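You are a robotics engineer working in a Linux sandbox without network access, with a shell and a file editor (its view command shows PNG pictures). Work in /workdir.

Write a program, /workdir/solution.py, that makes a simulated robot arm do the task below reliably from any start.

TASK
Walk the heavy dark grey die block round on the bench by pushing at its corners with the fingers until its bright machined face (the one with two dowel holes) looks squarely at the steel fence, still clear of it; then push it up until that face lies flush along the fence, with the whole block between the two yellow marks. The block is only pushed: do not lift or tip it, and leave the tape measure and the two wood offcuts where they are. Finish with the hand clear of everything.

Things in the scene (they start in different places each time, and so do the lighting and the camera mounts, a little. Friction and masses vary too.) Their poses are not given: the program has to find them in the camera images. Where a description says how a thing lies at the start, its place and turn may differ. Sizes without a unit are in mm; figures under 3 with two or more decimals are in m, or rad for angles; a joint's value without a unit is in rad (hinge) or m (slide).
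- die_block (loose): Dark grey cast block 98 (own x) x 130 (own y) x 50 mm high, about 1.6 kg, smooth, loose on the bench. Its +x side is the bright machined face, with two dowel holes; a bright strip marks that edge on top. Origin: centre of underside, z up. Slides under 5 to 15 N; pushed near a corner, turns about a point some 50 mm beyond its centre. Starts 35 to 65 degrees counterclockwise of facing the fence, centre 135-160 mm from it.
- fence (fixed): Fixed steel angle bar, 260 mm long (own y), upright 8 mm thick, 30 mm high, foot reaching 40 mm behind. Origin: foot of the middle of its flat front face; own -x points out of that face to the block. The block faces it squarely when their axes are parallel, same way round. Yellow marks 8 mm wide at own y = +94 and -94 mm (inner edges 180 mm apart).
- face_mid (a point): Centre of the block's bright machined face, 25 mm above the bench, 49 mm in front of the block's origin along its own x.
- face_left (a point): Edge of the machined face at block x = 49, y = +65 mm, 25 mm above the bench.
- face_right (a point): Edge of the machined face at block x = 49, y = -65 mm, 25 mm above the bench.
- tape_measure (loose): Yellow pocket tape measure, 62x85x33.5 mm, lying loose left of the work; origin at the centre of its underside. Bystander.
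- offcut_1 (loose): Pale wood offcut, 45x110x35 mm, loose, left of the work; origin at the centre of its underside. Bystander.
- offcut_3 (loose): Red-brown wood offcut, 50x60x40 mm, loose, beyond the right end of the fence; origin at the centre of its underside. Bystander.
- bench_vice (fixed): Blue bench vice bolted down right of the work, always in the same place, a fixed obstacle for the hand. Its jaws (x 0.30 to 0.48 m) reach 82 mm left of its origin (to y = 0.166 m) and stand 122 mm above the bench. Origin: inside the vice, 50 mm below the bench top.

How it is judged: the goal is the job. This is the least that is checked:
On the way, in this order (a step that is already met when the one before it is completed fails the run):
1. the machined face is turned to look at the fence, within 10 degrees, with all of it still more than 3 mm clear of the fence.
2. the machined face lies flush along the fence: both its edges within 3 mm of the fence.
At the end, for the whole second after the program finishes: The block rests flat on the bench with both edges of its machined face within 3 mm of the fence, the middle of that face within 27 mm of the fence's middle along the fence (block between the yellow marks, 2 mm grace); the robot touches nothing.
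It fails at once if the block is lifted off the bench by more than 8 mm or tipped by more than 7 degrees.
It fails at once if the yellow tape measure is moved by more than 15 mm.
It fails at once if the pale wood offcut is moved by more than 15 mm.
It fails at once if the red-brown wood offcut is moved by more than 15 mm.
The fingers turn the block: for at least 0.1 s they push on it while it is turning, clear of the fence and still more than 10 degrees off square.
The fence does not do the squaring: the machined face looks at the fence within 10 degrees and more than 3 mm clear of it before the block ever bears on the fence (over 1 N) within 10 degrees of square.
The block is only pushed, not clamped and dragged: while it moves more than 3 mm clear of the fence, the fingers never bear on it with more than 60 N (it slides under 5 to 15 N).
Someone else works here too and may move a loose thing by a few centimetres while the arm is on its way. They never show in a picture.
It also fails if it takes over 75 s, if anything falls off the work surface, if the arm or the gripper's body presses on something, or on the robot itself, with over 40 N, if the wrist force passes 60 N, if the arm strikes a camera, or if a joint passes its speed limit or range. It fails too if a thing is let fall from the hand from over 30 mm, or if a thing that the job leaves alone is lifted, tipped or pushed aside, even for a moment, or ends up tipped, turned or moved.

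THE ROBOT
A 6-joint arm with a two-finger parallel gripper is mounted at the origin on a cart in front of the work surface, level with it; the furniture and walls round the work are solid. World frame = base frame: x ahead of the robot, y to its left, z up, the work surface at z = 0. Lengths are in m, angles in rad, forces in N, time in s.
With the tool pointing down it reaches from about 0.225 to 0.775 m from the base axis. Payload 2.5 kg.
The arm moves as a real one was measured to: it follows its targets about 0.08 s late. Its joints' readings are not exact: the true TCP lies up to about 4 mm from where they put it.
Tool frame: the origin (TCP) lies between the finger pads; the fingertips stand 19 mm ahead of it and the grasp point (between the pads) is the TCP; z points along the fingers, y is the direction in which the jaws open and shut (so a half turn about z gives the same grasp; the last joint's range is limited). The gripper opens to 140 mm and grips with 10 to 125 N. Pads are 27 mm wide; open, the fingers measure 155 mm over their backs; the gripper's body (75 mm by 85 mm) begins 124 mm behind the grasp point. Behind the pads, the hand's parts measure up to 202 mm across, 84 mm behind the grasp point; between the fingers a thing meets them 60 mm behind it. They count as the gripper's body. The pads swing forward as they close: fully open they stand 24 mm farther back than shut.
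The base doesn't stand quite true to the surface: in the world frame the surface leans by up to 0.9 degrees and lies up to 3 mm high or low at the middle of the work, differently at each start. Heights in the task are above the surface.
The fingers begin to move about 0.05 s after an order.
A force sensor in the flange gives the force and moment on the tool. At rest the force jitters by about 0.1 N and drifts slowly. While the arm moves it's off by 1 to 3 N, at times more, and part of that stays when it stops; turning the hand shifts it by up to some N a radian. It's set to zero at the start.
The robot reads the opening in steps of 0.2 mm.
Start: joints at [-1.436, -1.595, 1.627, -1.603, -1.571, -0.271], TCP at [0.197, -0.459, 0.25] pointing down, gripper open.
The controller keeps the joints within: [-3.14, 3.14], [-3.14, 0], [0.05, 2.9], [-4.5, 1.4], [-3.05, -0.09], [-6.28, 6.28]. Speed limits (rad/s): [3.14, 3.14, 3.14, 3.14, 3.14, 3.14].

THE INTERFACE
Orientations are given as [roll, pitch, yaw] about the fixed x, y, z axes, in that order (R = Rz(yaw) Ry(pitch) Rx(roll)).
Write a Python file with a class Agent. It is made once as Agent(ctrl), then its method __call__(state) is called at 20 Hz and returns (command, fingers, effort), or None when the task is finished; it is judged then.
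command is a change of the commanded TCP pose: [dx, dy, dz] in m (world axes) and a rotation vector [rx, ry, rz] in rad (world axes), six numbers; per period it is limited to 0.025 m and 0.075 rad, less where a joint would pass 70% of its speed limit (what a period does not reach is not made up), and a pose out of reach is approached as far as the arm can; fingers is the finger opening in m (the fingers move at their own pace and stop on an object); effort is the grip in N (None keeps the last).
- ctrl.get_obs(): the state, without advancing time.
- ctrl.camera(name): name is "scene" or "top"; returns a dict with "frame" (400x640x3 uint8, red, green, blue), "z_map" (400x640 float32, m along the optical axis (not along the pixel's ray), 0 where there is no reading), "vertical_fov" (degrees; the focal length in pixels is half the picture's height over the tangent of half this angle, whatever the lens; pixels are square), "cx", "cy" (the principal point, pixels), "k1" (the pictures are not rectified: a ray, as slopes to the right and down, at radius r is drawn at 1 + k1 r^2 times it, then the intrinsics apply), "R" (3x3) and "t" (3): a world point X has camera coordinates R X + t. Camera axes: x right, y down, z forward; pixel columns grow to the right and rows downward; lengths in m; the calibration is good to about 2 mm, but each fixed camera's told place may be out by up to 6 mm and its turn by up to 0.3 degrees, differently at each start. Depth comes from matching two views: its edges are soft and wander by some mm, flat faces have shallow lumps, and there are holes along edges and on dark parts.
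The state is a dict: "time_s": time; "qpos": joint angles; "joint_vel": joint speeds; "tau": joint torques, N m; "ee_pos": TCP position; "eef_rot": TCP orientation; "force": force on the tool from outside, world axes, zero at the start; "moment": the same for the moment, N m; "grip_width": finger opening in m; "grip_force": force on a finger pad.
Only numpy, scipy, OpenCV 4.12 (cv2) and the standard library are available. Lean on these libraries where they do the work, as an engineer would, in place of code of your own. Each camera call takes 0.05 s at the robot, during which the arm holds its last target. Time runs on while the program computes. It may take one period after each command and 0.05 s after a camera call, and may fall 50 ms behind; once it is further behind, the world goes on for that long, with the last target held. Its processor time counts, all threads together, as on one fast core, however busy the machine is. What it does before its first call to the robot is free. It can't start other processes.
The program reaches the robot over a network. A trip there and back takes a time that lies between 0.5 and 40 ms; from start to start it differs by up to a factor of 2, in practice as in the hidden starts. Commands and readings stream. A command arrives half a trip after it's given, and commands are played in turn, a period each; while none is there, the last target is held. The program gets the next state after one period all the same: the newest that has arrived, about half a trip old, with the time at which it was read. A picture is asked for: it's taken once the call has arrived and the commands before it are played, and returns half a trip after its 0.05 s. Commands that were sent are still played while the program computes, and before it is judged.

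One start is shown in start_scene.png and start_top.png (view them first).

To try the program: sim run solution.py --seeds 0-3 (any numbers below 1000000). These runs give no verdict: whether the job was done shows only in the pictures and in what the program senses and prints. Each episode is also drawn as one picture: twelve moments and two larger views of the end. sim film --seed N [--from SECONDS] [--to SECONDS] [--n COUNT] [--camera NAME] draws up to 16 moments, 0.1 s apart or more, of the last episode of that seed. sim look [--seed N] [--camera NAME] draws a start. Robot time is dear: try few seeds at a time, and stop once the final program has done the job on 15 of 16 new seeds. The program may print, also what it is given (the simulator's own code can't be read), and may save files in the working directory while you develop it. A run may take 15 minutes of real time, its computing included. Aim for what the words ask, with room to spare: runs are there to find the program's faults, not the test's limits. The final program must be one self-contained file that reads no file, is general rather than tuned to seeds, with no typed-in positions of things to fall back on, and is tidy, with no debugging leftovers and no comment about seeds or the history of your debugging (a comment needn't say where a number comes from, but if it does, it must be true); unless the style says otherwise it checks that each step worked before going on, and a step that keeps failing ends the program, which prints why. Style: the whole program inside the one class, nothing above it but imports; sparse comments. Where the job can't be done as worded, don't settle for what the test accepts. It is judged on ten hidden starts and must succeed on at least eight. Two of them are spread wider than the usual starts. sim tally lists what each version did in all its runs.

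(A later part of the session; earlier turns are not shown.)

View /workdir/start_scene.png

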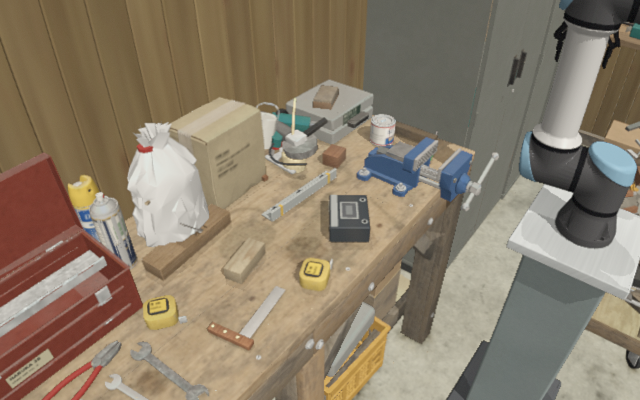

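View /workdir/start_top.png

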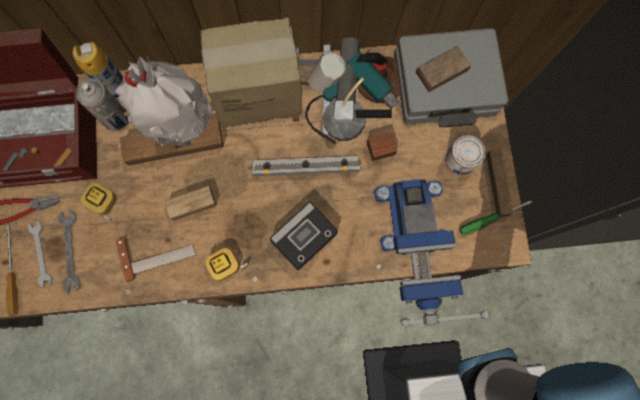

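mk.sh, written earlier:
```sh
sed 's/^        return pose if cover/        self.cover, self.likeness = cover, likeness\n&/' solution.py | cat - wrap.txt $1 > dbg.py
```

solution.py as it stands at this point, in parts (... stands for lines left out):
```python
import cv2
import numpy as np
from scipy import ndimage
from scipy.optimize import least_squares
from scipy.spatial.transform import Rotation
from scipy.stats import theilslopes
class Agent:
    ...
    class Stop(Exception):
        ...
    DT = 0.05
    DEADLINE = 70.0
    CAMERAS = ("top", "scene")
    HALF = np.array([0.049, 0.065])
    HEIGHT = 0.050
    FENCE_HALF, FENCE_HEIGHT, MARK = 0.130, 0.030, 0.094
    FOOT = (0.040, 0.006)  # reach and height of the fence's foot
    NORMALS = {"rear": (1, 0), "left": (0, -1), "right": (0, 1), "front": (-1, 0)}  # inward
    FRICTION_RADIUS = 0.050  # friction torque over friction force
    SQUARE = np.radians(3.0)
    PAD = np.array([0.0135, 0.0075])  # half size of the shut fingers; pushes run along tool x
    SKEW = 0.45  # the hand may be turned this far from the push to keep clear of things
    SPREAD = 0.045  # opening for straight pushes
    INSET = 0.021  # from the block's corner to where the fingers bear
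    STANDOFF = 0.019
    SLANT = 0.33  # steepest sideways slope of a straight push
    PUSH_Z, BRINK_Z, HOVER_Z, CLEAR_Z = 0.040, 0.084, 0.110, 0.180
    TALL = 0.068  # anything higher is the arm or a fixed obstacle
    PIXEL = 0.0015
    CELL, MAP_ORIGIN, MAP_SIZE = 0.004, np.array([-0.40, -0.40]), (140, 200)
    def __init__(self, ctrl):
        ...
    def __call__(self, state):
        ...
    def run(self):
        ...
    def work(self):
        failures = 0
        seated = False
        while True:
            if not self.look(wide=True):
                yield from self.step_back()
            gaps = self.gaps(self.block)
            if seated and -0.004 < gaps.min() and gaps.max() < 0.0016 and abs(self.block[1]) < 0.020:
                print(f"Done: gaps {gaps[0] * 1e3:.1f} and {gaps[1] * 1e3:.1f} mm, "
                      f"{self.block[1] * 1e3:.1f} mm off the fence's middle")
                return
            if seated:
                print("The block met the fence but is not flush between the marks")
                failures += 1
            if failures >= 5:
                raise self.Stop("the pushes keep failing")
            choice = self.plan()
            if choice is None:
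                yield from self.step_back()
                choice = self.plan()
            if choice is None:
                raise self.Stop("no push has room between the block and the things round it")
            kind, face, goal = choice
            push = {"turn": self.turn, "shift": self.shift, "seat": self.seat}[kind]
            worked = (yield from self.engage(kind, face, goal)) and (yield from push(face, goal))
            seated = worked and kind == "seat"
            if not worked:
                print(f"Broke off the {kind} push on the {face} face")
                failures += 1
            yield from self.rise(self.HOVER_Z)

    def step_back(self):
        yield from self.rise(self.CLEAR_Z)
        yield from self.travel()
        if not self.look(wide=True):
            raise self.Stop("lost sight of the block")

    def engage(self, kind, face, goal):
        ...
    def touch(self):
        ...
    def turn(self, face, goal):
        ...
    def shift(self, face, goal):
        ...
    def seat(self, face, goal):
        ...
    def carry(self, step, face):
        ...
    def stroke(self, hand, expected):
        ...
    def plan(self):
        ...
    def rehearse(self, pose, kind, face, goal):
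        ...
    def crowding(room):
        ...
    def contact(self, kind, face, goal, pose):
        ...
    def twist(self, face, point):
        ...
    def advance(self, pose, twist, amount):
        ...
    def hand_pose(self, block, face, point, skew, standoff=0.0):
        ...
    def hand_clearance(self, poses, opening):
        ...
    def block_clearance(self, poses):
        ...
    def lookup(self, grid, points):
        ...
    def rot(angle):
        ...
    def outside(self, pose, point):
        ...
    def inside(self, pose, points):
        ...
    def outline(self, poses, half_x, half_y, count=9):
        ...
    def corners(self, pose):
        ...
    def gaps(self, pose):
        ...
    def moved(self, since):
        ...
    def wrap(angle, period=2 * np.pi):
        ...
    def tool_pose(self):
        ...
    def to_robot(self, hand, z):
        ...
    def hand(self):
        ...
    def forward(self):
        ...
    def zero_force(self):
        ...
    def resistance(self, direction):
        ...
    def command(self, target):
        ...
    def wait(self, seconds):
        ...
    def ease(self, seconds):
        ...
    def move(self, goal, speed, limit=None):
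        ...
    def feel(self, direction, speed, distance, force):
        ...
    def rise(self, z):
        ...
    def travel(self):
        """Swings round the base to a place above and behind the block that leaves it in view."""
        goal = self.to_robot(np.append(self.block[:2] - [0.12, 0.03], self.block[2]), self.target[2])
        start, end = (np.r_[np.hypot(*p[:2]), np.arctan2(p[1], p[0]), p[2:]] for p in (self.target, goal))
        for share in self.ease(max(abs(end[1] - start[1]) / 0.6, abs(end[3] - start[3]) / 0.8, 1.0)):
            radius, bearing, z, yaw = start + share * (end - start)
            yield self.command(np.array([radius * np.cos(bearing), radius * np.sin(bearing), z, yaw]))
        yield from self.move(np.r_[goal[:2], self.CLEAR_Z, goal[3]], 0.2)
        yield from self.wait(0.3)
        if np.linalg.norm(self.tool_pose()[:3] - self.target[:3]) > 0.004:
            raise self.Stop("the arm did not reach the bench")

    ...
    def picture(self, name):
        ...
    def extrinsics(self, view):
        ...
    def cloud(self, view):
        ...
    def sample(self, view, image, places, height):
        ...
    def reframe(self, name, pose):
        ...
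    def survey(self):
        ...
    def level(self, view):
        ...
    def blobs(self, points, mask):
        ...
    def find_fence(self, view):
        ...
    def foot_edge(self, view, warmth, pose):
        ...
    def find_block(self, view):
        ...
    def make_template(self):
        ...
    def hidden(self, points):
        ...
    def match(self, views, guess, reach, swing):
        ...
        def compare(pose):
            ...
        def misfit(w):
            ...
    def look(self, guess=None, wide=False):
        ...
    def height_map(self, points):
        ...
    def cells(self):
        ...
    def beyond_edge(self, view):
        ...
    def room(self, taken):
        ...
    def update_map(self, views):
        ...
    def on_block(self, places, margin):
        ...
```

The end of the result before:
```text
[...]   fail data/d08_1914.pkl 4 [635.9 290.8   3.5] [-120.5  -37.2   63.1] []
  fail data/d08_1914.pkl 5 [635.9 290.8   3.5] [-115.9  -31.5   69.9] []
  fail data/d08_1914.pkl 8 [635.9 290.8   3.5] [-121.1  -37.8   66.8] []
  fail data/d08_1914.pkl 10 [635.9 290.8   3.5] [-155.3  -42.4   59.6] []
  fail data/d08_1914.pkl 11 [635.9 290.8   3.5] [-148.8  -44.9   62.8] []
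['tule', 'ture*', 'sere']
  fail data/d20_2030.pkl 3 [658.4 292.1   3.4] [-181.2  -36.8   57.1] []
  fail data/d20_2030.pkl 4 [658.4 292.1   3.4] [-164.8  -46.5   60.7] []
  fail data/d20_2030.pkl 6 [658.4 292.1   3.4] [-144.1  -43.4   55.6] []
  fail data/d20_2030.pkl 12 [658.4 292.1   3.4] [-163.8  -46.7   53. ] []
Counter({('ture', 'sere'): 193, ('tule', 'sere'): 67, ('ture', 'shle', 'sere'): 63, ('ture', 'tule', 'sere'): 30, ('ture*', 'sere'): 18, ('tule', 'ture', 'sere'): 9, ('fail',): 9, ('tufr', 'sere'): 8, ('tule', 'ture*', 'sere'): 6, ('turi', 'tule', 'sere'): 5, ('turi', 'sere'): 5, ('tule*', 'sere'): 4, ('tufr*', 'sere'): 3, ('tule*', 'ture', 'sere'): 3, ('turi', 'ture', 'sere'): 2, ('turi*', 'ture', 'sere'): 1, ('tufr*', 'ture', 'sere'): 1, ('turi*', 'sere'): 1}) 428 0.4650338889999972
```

```bash
cd /workdir; cat > force4.txt <<'E'
    def __call__(s, st):
        s.state = st; s.survey()
E
sh mk.sh force4.txt; S=$(sim run dbg.py --seeds 148-151 | grep -E "^seed|fence" | grep -B1 "fence \[658" | grep -o "seed [0-9]*" | cut -d' ' -f2); echo $S; sh mk.sh; sim run dbg.py --seeds 111,$S | grep -v nomatch
```

```text
151
seed 111: ran (30.42 s, 0.77 s of it while the program computed)
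  peaks (forces smoothed over 0.04 s; joint_speed as a share of its limit): {'wrist_N': 31.41, 'joint_speed': 0.45}
  printed:
    fence [636.  290.6   3.5] block [-141.5  -15.8   63.8]
      4.0 W [-141.5  -15.7   63.7] c1.00 l0.96 hand [-80.   94.3] F [-0.4 -2.7 -0. ]
    plan ('turn', 'rear', 0.0)
      5.4 W [-141.4  -15.8   63.7] c1.00 l0.96 hand [-83.4  44.9] F [ 0.2 -0.7  0.3]
      8.5   [-141.4  -15.8   63.7] c1.00 l0.97 hand [-83.4  44.9] F [0. 0. 0.]
      9.7   [-141.4  -15.7   63.8] c1.00 l0.94 hand [-64.4  45. ] F [-0.   0.2  0.8]
     10.2   [-140.9  -15.    63.1] c1.00 l0.93 hand [-62.8  44.4] F [-3.8 -4.   4. ]
     10.9   [-137.1   -9.7   56.7] c1.00 l0.92 hand [-63.1  44.9] F [-1.2 -3.5  2. ]
     11.6   [-133.2   -4.9   50.5] c1.00 l0.92 hand [-63.  45.] F [-1.6 -4.6  1.8]
     12.2   [-128.9   -0.4   44.1] c1.00 l0.90 hand [-63.1  44.7] F [-2.8 -3.   1.5]
     12.9   [-124.1    3.4   37.8] c1.00 l0.90 hand [-63.   44.8] F [-3.1 -3.8  1. ]
     13.6   [-119.     6.6   31.3] c0.96 l0.91 hand [-63.   44.8] F [-3.  -3.2  1.5]
     14.3   [-113.5    9.2   25. ] c0.91 l0.90 hand [-62.9  44.9] F [-3.8 -3.5  0.7]
     15.0   [-107.7   11.5   18.6] c0.90 l0.90 hand [-62.9  44.6] F [-3.5 -3.4  0.5]
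     15.6   [-101.7   12.8   12.4] c0.85 l0.90 hand [-62.8  44.9] F [-5.  -3.5  0.2]
     16.3   [-95.6  13.6   6.1] c0.80 l0.90 hand [-62.7  45. ] F [-5.  -2.5  0. ]
     16.8   [-91.5  13.6   1.9] c0.73 l0.89 hand [-62.7  45.1] F [-5.3 -1.8  0.2]
     17.2   [-90.3  13.6   0.7] c0.72 l0.88 hand [-62.6  45.1] F [-5.3 -1.7 -0.3]
     18.2 W [-90.3  13.8   0.7] c0.84 l0.89 hand [-72.5  45. ] F [-1.6 -1.7  0.5]
    plan ('seat', 'rear', 0.0)
     19.2 W [-90.3  13.4   0.5] c0.91 l0.86 hand [-81.5   0. ] F [-2.8 -1.   0.5]
     22.2   [-90.3  13.8   0.7] c0.88 l0.84 hand [-81.5  -0. ] F [0. 0. 0.]
     23.4   [-90.2  13.8   0.7] c0.75 l0.82 hand [-62.6   0. ] F [0.5 0.1 0.2]
     23.9   [-88.7  13.8   0.8] c0.75 l0.83 hand [-61.1   0.1] F [-5.9 -1.   3.8]
     24.9   [-68.8   6.7  -0.3] c0.73 l0.84 hand [-61.   -0.6] F [-5.6  1.7  2.4]
     25.7   [-53.3   1.4  -0.3] c0.73 l0.83 hand [-61.1  -0.4] F [-5.8  1.7  3.3]
     28.2 W [-49.8   1.1  -0.3] c0.85 l0.85 hand [-68.8  -0.1] F [ 0.2 -0.4 -0.2]
    Done: gaps 1.2 and 0.4 mm, 1.1 mm off the fence's middle
    tag 6359_2906
seed 151: ran (65.38 s, 1.82 s of it while the program computed)
  peaks (forces smoothed over 0.04 s; joint_speed as a share of its limit): {'wrist_N': 38.52, 'joint_speed': 0.44}
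  printed:
    fence [658.4 292.1   3.4] block [-158.6  -17.2   61.1]
      3.9 W [-158.6  -17.2   61.1] c1.00 l0.96 hand [-84.3  90.6] F [1.5 0.3 0.5]
    plan ('turn', 'left', np.float64(0.8200000000000001))
      6.8 W [-158.3  -17.4   61. ] c0.79 l0.95 hand [35.4 97.8] F [ 0.  -0.3  1. ]
      9.8   [-158.5  -17.3   61. ] c0.60 l0.95 hand [35.3 97.7] F [0. 0. 0.]
     11.0   [-158.3  -17.3   60.9] c0.39 l0.93 hand [35.1 78.9] F [-0.5 -0.3 -0.6]
     11.5   [-158.2  -17.3   60.8] c0.36 l0.94 hand [35. 76.] F [-4.2  1.7  1.8]
     12.0   [-156.7  -19.    59.7] c0.36 l0.93 hand [34.4 75.8] F [-3.   4.1  0.8]
     12.7   [-151.6  -22.4   53.9] c0.37 l0.94 hand [35.4 75.3] F [-2.6  2.5  1.4]
     13.3   [-147.8  -25.4   48.8] c0.40 l0.94 hand [35.5 74.7] F [-3.   2.9  1.8]
     13.6   [-146.9  -26.2   47.5] c0.38 l0.94 hand [35.5 74.5] F [-2.5  2.8  1.9]
     14.7 W [-146.9  -26.2   47.5] c0.60 l0.94 hand [35.6 84.5] F [ 0.2  0.4 -1.1]
    plan ('turn', 'rear', 0.0)
     16.6 W [-147.3  -26.    47.7] c1.00 l0.93 hand [-83.2  44.8] F [ 1.8  1.1 -0.3]
     19.6   [-147.3  -26.    47.6] c1.00 l0.92 hand [-83.2  44.8] F [0. 0. 0.]
     20.7   [-146.4  -25.4   46.9] c1.00 l0.90 hand [-68.9  44. ] F [-2.9 -2.3  1.9]
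     21.3   [-141.8  -21.5   40.6] c1.00 l0.88 hand [-68.5  44. ] F [-1.3 -2.4  0.5]
     22.0   [-137.5  -18.    34. ] c1.00 l0.87 hand [-67.9  43.2] F [-1.3 -2.9  0.4]
     22.7   [-132.9  -15.    27.4] c0.94 l0.87 hand [-67.3  42.7] F [-1.6 -2.2  2. ]
     23.4   [-128.1  -12.6   20.4] c0.89 l0.87 hand [-66.7  42.1] F [-1.2 -2.5  2.2]
     24.1   [-123.1  -10.5   13.8] c0.84 l0.85 hand [-65.8  42. ] F [-1.9 -1.8  1.6]
     24.8   [-118.2   -8.9    6.9] c0.78 l0.85 hand [-64.9  41.6] F [-0.7 -2.5  1.9]
     25.4   [-114.5   -8.     1.7] c0.70 l0.88 hand [-64.1  41.9] F [-1.2 -1.6  1.4]
     25.8   [-113.6   -7.6    0.6] c0.68 l0.88 hand [-63.7  42. ] F [-1.1 -1.4  1.7]
     26.8 W [-113.6   -7.6    0.4] c0.85 l0.89 hand [-73.9  41.8] F [ 2.1 -1.1  0.3]
    plan ('seat', 'rear', 0.0)
     27.8 W [-113.6   -7.4    0.3] c0.90 l0.85 hand [-81.5  -0.4] F [ 1.7 -1.6 -0.2]
     30.9   [-113.5   -7.3    0.5] c0.84 l0.82 hand [-81.6  -0.1] F [0. 0. 0.]
     32.1   [-113.3   -7.4    0.5] c0.74 l0.82 hand [-62.7  -0. ] F [-4.6 -0.8  2.3]
     32.6   [-110.4   -7.3    0.5] c0.74 l0.82 hand [-62.7  -0.1] F [-4.5 -0.8  2.7]
     33.5   [-90.5  -5.3  -0.4] c0.71 l0.82 hand [-62.6  -0.6] F [-4.7 -0.7  2.6]
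     34.4   [-70.5  -2.8  -0.5] c0.65 l0.79 hand [-62.5  -0.3] F [-4.7 -0.8  2. ]
     35.2   [-53.6  -0.1  -0.5] c0.66 l0.81 hand [-62.4  -0.2] F [-4.1 -1.1  2.1]
     37.7 W [-50.4   0.5  -0.3] c0.81 l0.84 hand [-69.8  -0.6] F [ 0.7  0.2 -0.5]
    The block met the fence but is not flush between the marks
    plan ('seat', 'rear', 0.0)
     38.2 W [-50.4   0.2  -0.4] c0.88 l0.83 hand [-81.6   0.1] F [ 0.8 -0.  -0.6]
     41.3   [-50.4   0.2  -0.7] c0.80 l0.80 hand [-81.5  -0.3] F [0. 0. 0.]
     42.5   [-50.5   0.1  -0.7] c0.63 l0.80 hand [-62.5  -0. ] F [-4.7  0.3  2.4]
     44.1 W [-50.4   0.2  -0.5] c0.81 l0.84 hand [-68.8  -0. ] F [ 0.7  0.5 -0.1]
    The block met the fence but is not flush between the marks
    plan ('seat', 'rear', 0.0)
     44.6 W [-50.4   0.7  -0.3] c0.88 l0.83 hand [-81.6  -0.1] F [0.6 0.6 0.1]
     47.7   [-50.4   0.2  -0.5] c0.77 l0.81 hand [-81.5  -0. ] F [0. 0. 0.]
     48.9   [-50.5   0.1  -0.6] c0.63 l0.80 hand [-62.5   0. ] F [-5.6 -1.1  2.8]
     50.4 W [-50.4   0.6  -0.3] c0.83 l0.84 hand [-68.8  -0.1] F [ 0.3 -0.1 -0.4]
    The block met the fence but is not flush between the marks
    plan ('seat', 'rear', 0.0)
     51.0 W [-50.4   0.3  -0.4] c0.87 l0.83 hand [-81.5   0.2] F [0.4 0.2 0.2]
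     54.0   [-50.4   0.2  -0.7] c0.80 l0.80 hand [-81.5  -0.1] F [0. 0. 0.]
     55.1   [-50.4   0.   -0.6] c0.64 l0.80 hand [-62.5   0.2] F [-4.5 -1.3  2.9]
     56.7 W [-50.4   0.2  -0.5] c0.80 l0.85 hand [-69.    0.1] F [ 0.1 -0.1 -0.4]
    The block met the fence but is not flush between the marks
    plan ('seat', 'rear', 0.0)
     57.3 W [-50.4   0.7  -0.3] c0.89 l0.83 hand [-81.5  -0.1] F [-0.1  0.   0.4]
     60.4   [-50.4   0.2  -0.5] c0.79 l0.81 hand [-81.5   0. ] F [0. 0. 0.]
     61.5   [-50.5   0.1  -0.7] c0.63 l0.80 hand [-62.5  -0. ] F [-5.4  0.1  2.2]
     63.2 W [-50.4   0.2  -0.6] c0.82 l0.85 hand [-68.8  -0. ] F [ 0.1  0.7 -0.7]
    The block met the fence but is not flush between the marks
    Stopped: the pushes keep failing
    tag 6584_2921
seed 111 drawn, picture: /workdir/pics/film_94_111.png
seed 151 drawn, picture: /workdir/pics/film_94_151.png
2 run
```

View /workdir/pics/film_94_151.png

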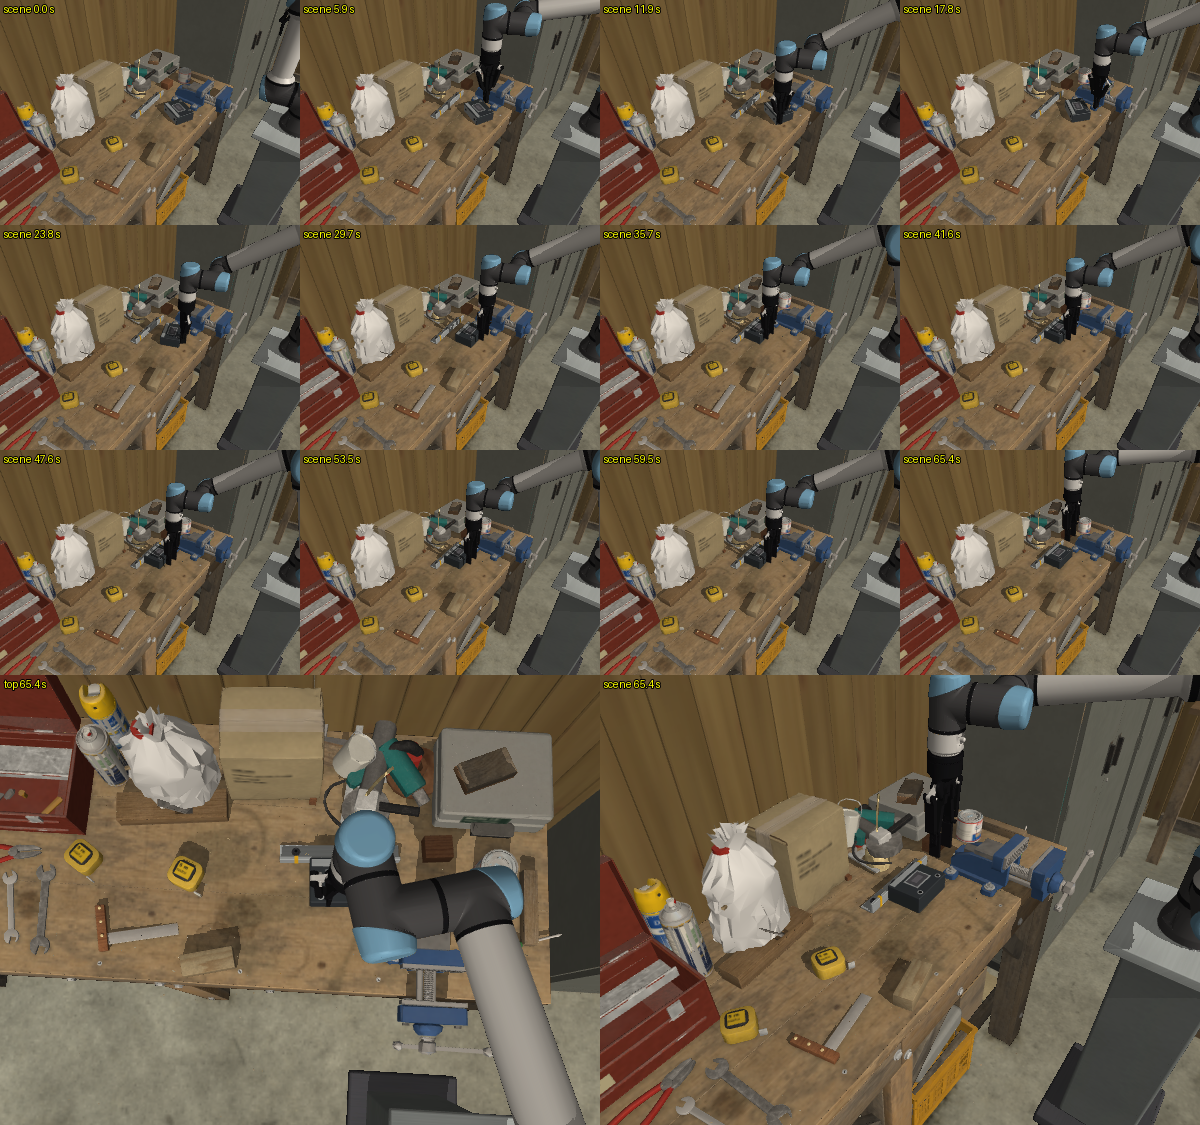

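```bash
cd /workdir; python3 - <<'E'
s=open('solution.py').read()
def rep(a,b):
    global s
    assert s.count(a)==1,(s.count(a),a)
    s=s.replace(a,b)
rep('''            if not self.look(wide=True):
                yield from self.step_back()
''','''            if seated or not self.look(wide=True):
                yield from self.step_back()
''')
rep('''            if seated and -0.004 < gaps.min() and gaps.max() < 0.0016 and abs(self.block[1]) < 0.020:
''','''            # The fence was felt, so one edge touches it; the other is off by the gaps' difference.
            if seated and np.ptp(gaps) < 0.0015 and abs(gaps).max() < 0.003 and abs(self.block[1]) < 0.020:
''')
rep("[0.12, 0.03]","[0.15, 0.03]")
open('solution.py','w').write(s)
E
python3 -m pyflakes solution.py 2>/dev/null; awk 'length>115' solution.py; sim run solution.py --seeds 200-207
```

```text
seed 200: ran (30.72 s, 0.72 s of it while the program computed)
  peaks (forces smoothed over 0.04 s; joint_speed as a share of its limit): {'wrist_N': 30.87, 'joint_speed': 0.49}
  printed:
    Done: gaps -0.6 and -0.6 mm, -0.1 mm off the fence's middle
seed 201: ran (30.45 s, 0.78 s of it while the program computed)
  peaks (forces smoothed over 0.04 s; joint_speed as a share of its limit): {'wrist_N': 30.77, 'joint_speed': 0.43}
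  printed:
    Done: gaps 0.5 and 0.2 mm, 3.9 mm off the fence's middle
seed 202: ran (41.83 s, 0.93 s of it while the program computed)
  peaks (forces smoothed over 0.04 s; joint_speed as a share of its limit): {'wrist_N': 30.22, 'joint_speed': 0.44}
  printed:
    Done: gaps -0.1 and -0.1 mm, 0.3 mm off the fence's middle
seed 203: ran (43.28 s, 0.92 s of it while the program computed)
  peaks (forces smoothed over 0.04 s; joint_speed as a share of its limit): {'wrist_N': 31.27, 'joint_speed': 0.48}
  printed:
    Done: gaps 0.6 and 0.4 mm, 1.1 mm off the fence's middle
seed 204: ran (28.97 s, 0.63 s of it while the program computed)
  peaks (forces smoothed over 0.04 s; joint_speed as a share of its limit): {'wrist_N': 27.9, 'joint_speed': 0.49}
  printed:
    Done: gaps 0.6 and 0.3 mm, -0.1 mm off the fence's middle
seed 205: ran (30.08 s, 0.72 s of it while the program computed)
  peaks (forces smoothed over 0.04 s; joint_speed as a share of its limit): {'wrist_N': 30.53, 'joint_speed': 0.51}
  printed:
    Done: gaps 1.0 and 0.6 mm, 0.3 mm off the fence's middle
seed 206: ran (33.15 s, 0.85 s of it while the program computed)
  peaks (forces smoothed over 0.04 s; joint_speed as a share of its limit): {'wrist_N': 31.42, 'joint_speed': 0.45}
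  printed:
    Done: gaps 0.8 and 0.5 mm, -0.1 mm off the fence's middle
seed 207: ran (32.77 s, 0.65 s of it while the program computed)
  peaks (forces smoothed over 0.04 s; joint_speed as a share of its limit): {'wrist_N': 30.54, 'joint_speed': 0.45}
  printed:
    Done: gaps 0.5 and 0.1 mm, 0.1 mm off the fence's middle
seed 200 drawn, picture: /workdir/pics/film_102_200.png
seed 201 drawn, picture: /workdir/pics/film_102_201.png
seed 202 drawn, picture: /workdir/pics/film_102_202.png
seed 203 drawn, picture: /workdir/pics/film_102_203.png
seed 204 drawn, picture: /workdir/pics/film_102_204.png
seed 205 drawn, picture: /workdir/pics/film_102_205.png
seed 206 drawn, picture: /workdir/pics/film_102_206.png
seed 207 drawn, picture: /workdir/pics/film_102_207.png
8 run
```

```bash
cd /workdir; sim run solution.py --seeds 208-215 | grep -v drawn; python3 - <<'E'
import cv2,glob,numpy as np
t=[]
for s in range(200,216):
    i=cv2.imread(glob.glob('pics/film_*_%d.png'%s)[0])
    top=i[675+110:675+330,130:450]; a=cv2.resize(i[60:190,60:250],(320,220),interpolation=cv2.INTER_CUBIC)
    b=cv2.resize(i[450+60:450+190,960:1150],(320,220),interpolation=cv2.INTER_CUBIC)
    x=np.hstack([a,b,top]); cv2.putText(x,str(s),(5,20),0,.7,(0,255,255),2); t.append(x)
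cv2.imwrite('a.png',np.vstack([np.hstack(t[i:i+2]) for i in range(0,16,2)]))
E
sim tally | tail -15
```

View /workdir/a.png

```text
seed 208: ran (42.12 s, 1.14 s of it while the program computed)
  peaks (forces smoothed over 0.04 s; joint_speed as a share of its limit): {'wrist_N': 31.52, 'joint_speed': 0.42}
  printed:
    Done: gaps 0.4 and 0.4 mm, 0.1 mm off the fence's middle
seed 209: ran (43.83 s, 1.22 s of it while the program computed)
  peaks (forces smoothed over 0.04 s; joint_speed as a share of its limit): {'wrist_N': 30.55, 'joint_speed': 0.48}
  printed:
    Done: gaps 0.7 and 0.5 mm, -0.3 mm off the fence's middle
seed 210: ran (30.92 s, 0.73 s of it while the program computed)
  peaks (forces smoothed over 0.04 s; joint_speed as a share of its limit): {'wrist_N': 29.19, 'joint_speed': 0.47}
  printed:
    Done: gaps 0.2 and 0.2 mm, 0.1 mm off the fence's middle
seed 211: ran (49.75 s, 1.48 s of it while the program computed)
  peaks (forces smoothed over 0.04 s; joint_speed as a share of its limit): {'wrist_N': 30.25, 'joint_speed': 0.45}
  printed:
    Broke off the shift push on the left face
    Done: gaps 0.7 and 0.2 mm, -0.1 mm off the fence's middle
seed 212: ran (31.04 s, 0.63 s of it while the program computed)
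  peaks (forces smoothed over 0.04 s; joint_speed as a share of its limit): {'wrist_N': 33.27, 'joint_speed': 0.47}
  printed:
    Done: gaps 0.3 and 0.0 mm, 0.1 mm off the fence's middle
seed 213: ran (41.35 s, 0.93 s of it while the program computed)
  peaks (forces smoothed over 0.04 s; joint_speed as a share of its limit): {'wrist_N': 29.77, 'joint_speed': 0.5}
  printed:
    Done: gaps 0.5 and 0.3 mm, -0.0 mm off the fence's middle
seed 214: ran (30.07 s, 0.63 s of it while the program computed)
  peaks (forces smoothed over 0.04 s; joint_speed as a share of its limit): {'wrist_N': 33.09, 'joint_speed': 0.48}
  printed:
    Done: gaps -0.3 and -0.4 mm, 0.7 mm off the fence's middle
seed 215: ran (30.08 s, 0.58 s of it while the program computed)
  peaks (forces smoothed over 0.04 s; joint_speed as a share of its limit): {'wrist_N': 30.05, 'joint_speed': 0.44}
  printed:
    Done: gaps 0.2 and -0.3 mm, 0.2 mm off the fence's middle
8 run
version 1, grab.py: 9 runs, on seeds 0-7,111; peak wrist force 0 N, highest fall 0 mm, largest shift of a thing to be left alone 0 mm
version 2, dbg.py: 1 runs, on seeds 0; peak wrist force 31 N, highest fall 0 mm, largest shift of a thing to be left alone 0 mm
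version 3, dbg.py: 3 runs, on seeds 1-3; peak wrist force 32 N, highest fall 0 mm, largest shift of a thing to be left alone 0 mm
version 4, dbg.py: 1 runs, on seeds 1; peak wrist force 38 N, highest fall 0 mm, largest shift of a thing to be left alone 0 mm
version 5, dbg.py: 1 runs, on seeds 5; peak wrist force 7 N, highest fall 0 mm, largest shift of a thing to be left alone 0 mm
version 6, dbg.py: 8 runs, on seeds 4-11; peak wrist force 40 N, highest fall 0 mm, largest shift of a thing to be left alone 0 mm
version 7, dbg.py: 1 runs, on seeds 12; peak wrist force 30 N, highest fall 0 mm, largest shift of a thing to be left alone 0 mm
version 8, dbg.py: 40 runs, on seeds 100-139; peak wrist force 0 N, highest fall 0 mm, largest shift of a thing to be left alone 0 mm
version 9, grab.py: 24 runs, on seeds 140-163; peak wrist force 0 N, highest fall 0 mm, largest shift of a thing to be left alone 0 mm
version 10, dbg.py: 4 runs, on seeds 148-151; peak wrist force 0 N, highest fall 0 mm, largest shift of a thing to be left alone 0 mm
version 11, dbg.py: 2 runs, on seeds 111,151; peak wrist force 38 N, highest fall 0 mm, largest shift of a thing to be left alone 0 mm
version 12, solution.py as it stands: 16 runs, on seeds 200-215; peak wrist force 33 N, highest fall 0 mm, largest shift of a thing to be left alone 0 mm
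```

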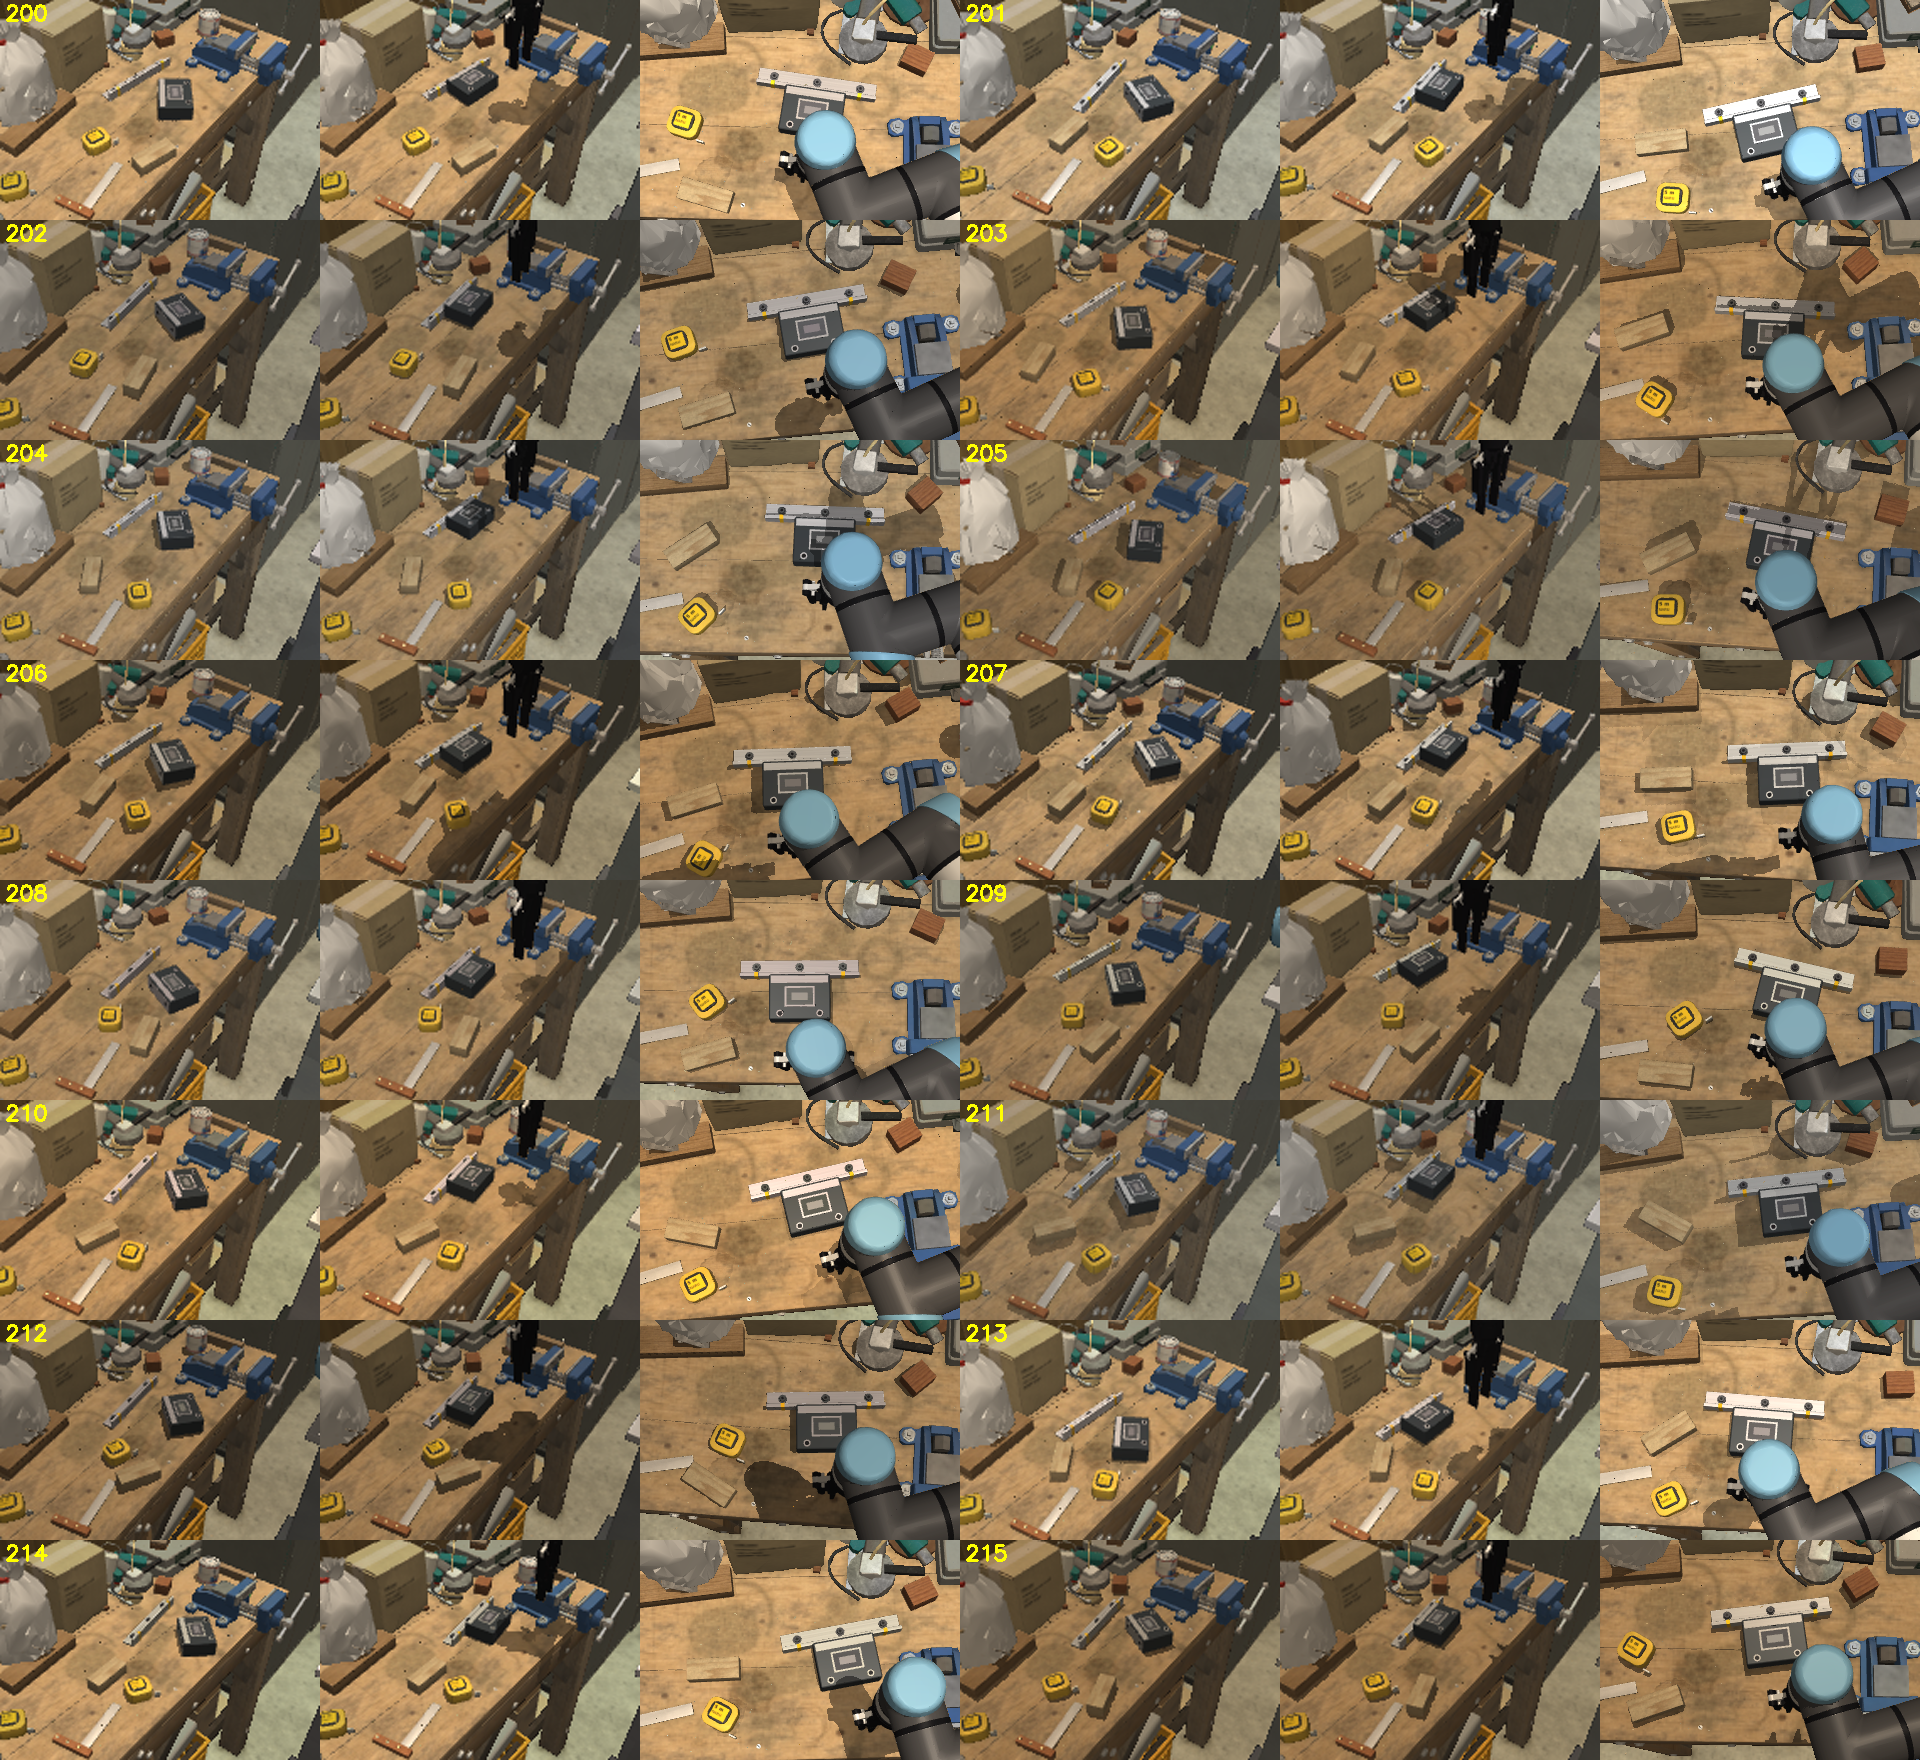

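```bash
cd /workdir; sim film --seed 211 --from 16 --to 38 --n 12 --camera scene; rm -rf data __pycache__ dbg.py old.py force*.txt wrap.txt f.py g.py off*.py insp.py maps.py tmpl.py view.py grab.py mk.sh *.npy o.txt a.png b.png; ls . pics | grep -v film_
```

```text
picture: /workdir/pics/part_1_211.png
.:
pics
solution.py
start_scene.png
start_top.png

pics:
part_0_0.png
part_1_211.png
```

View /workdir/pics/part_1_211.png

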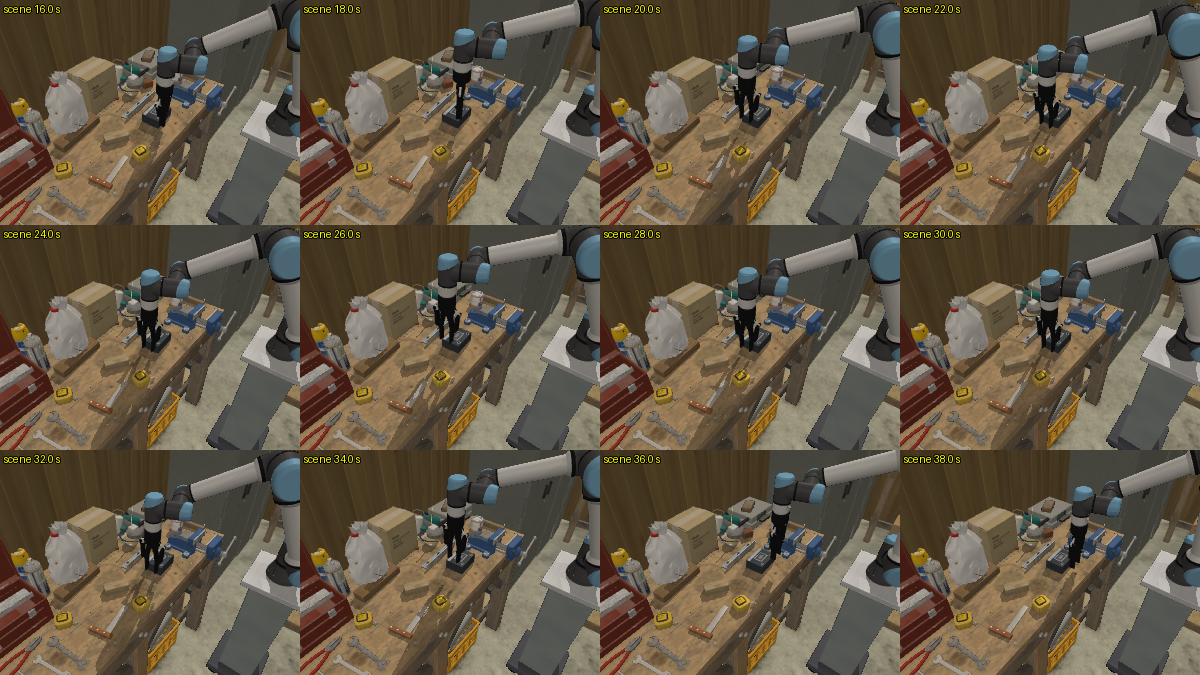

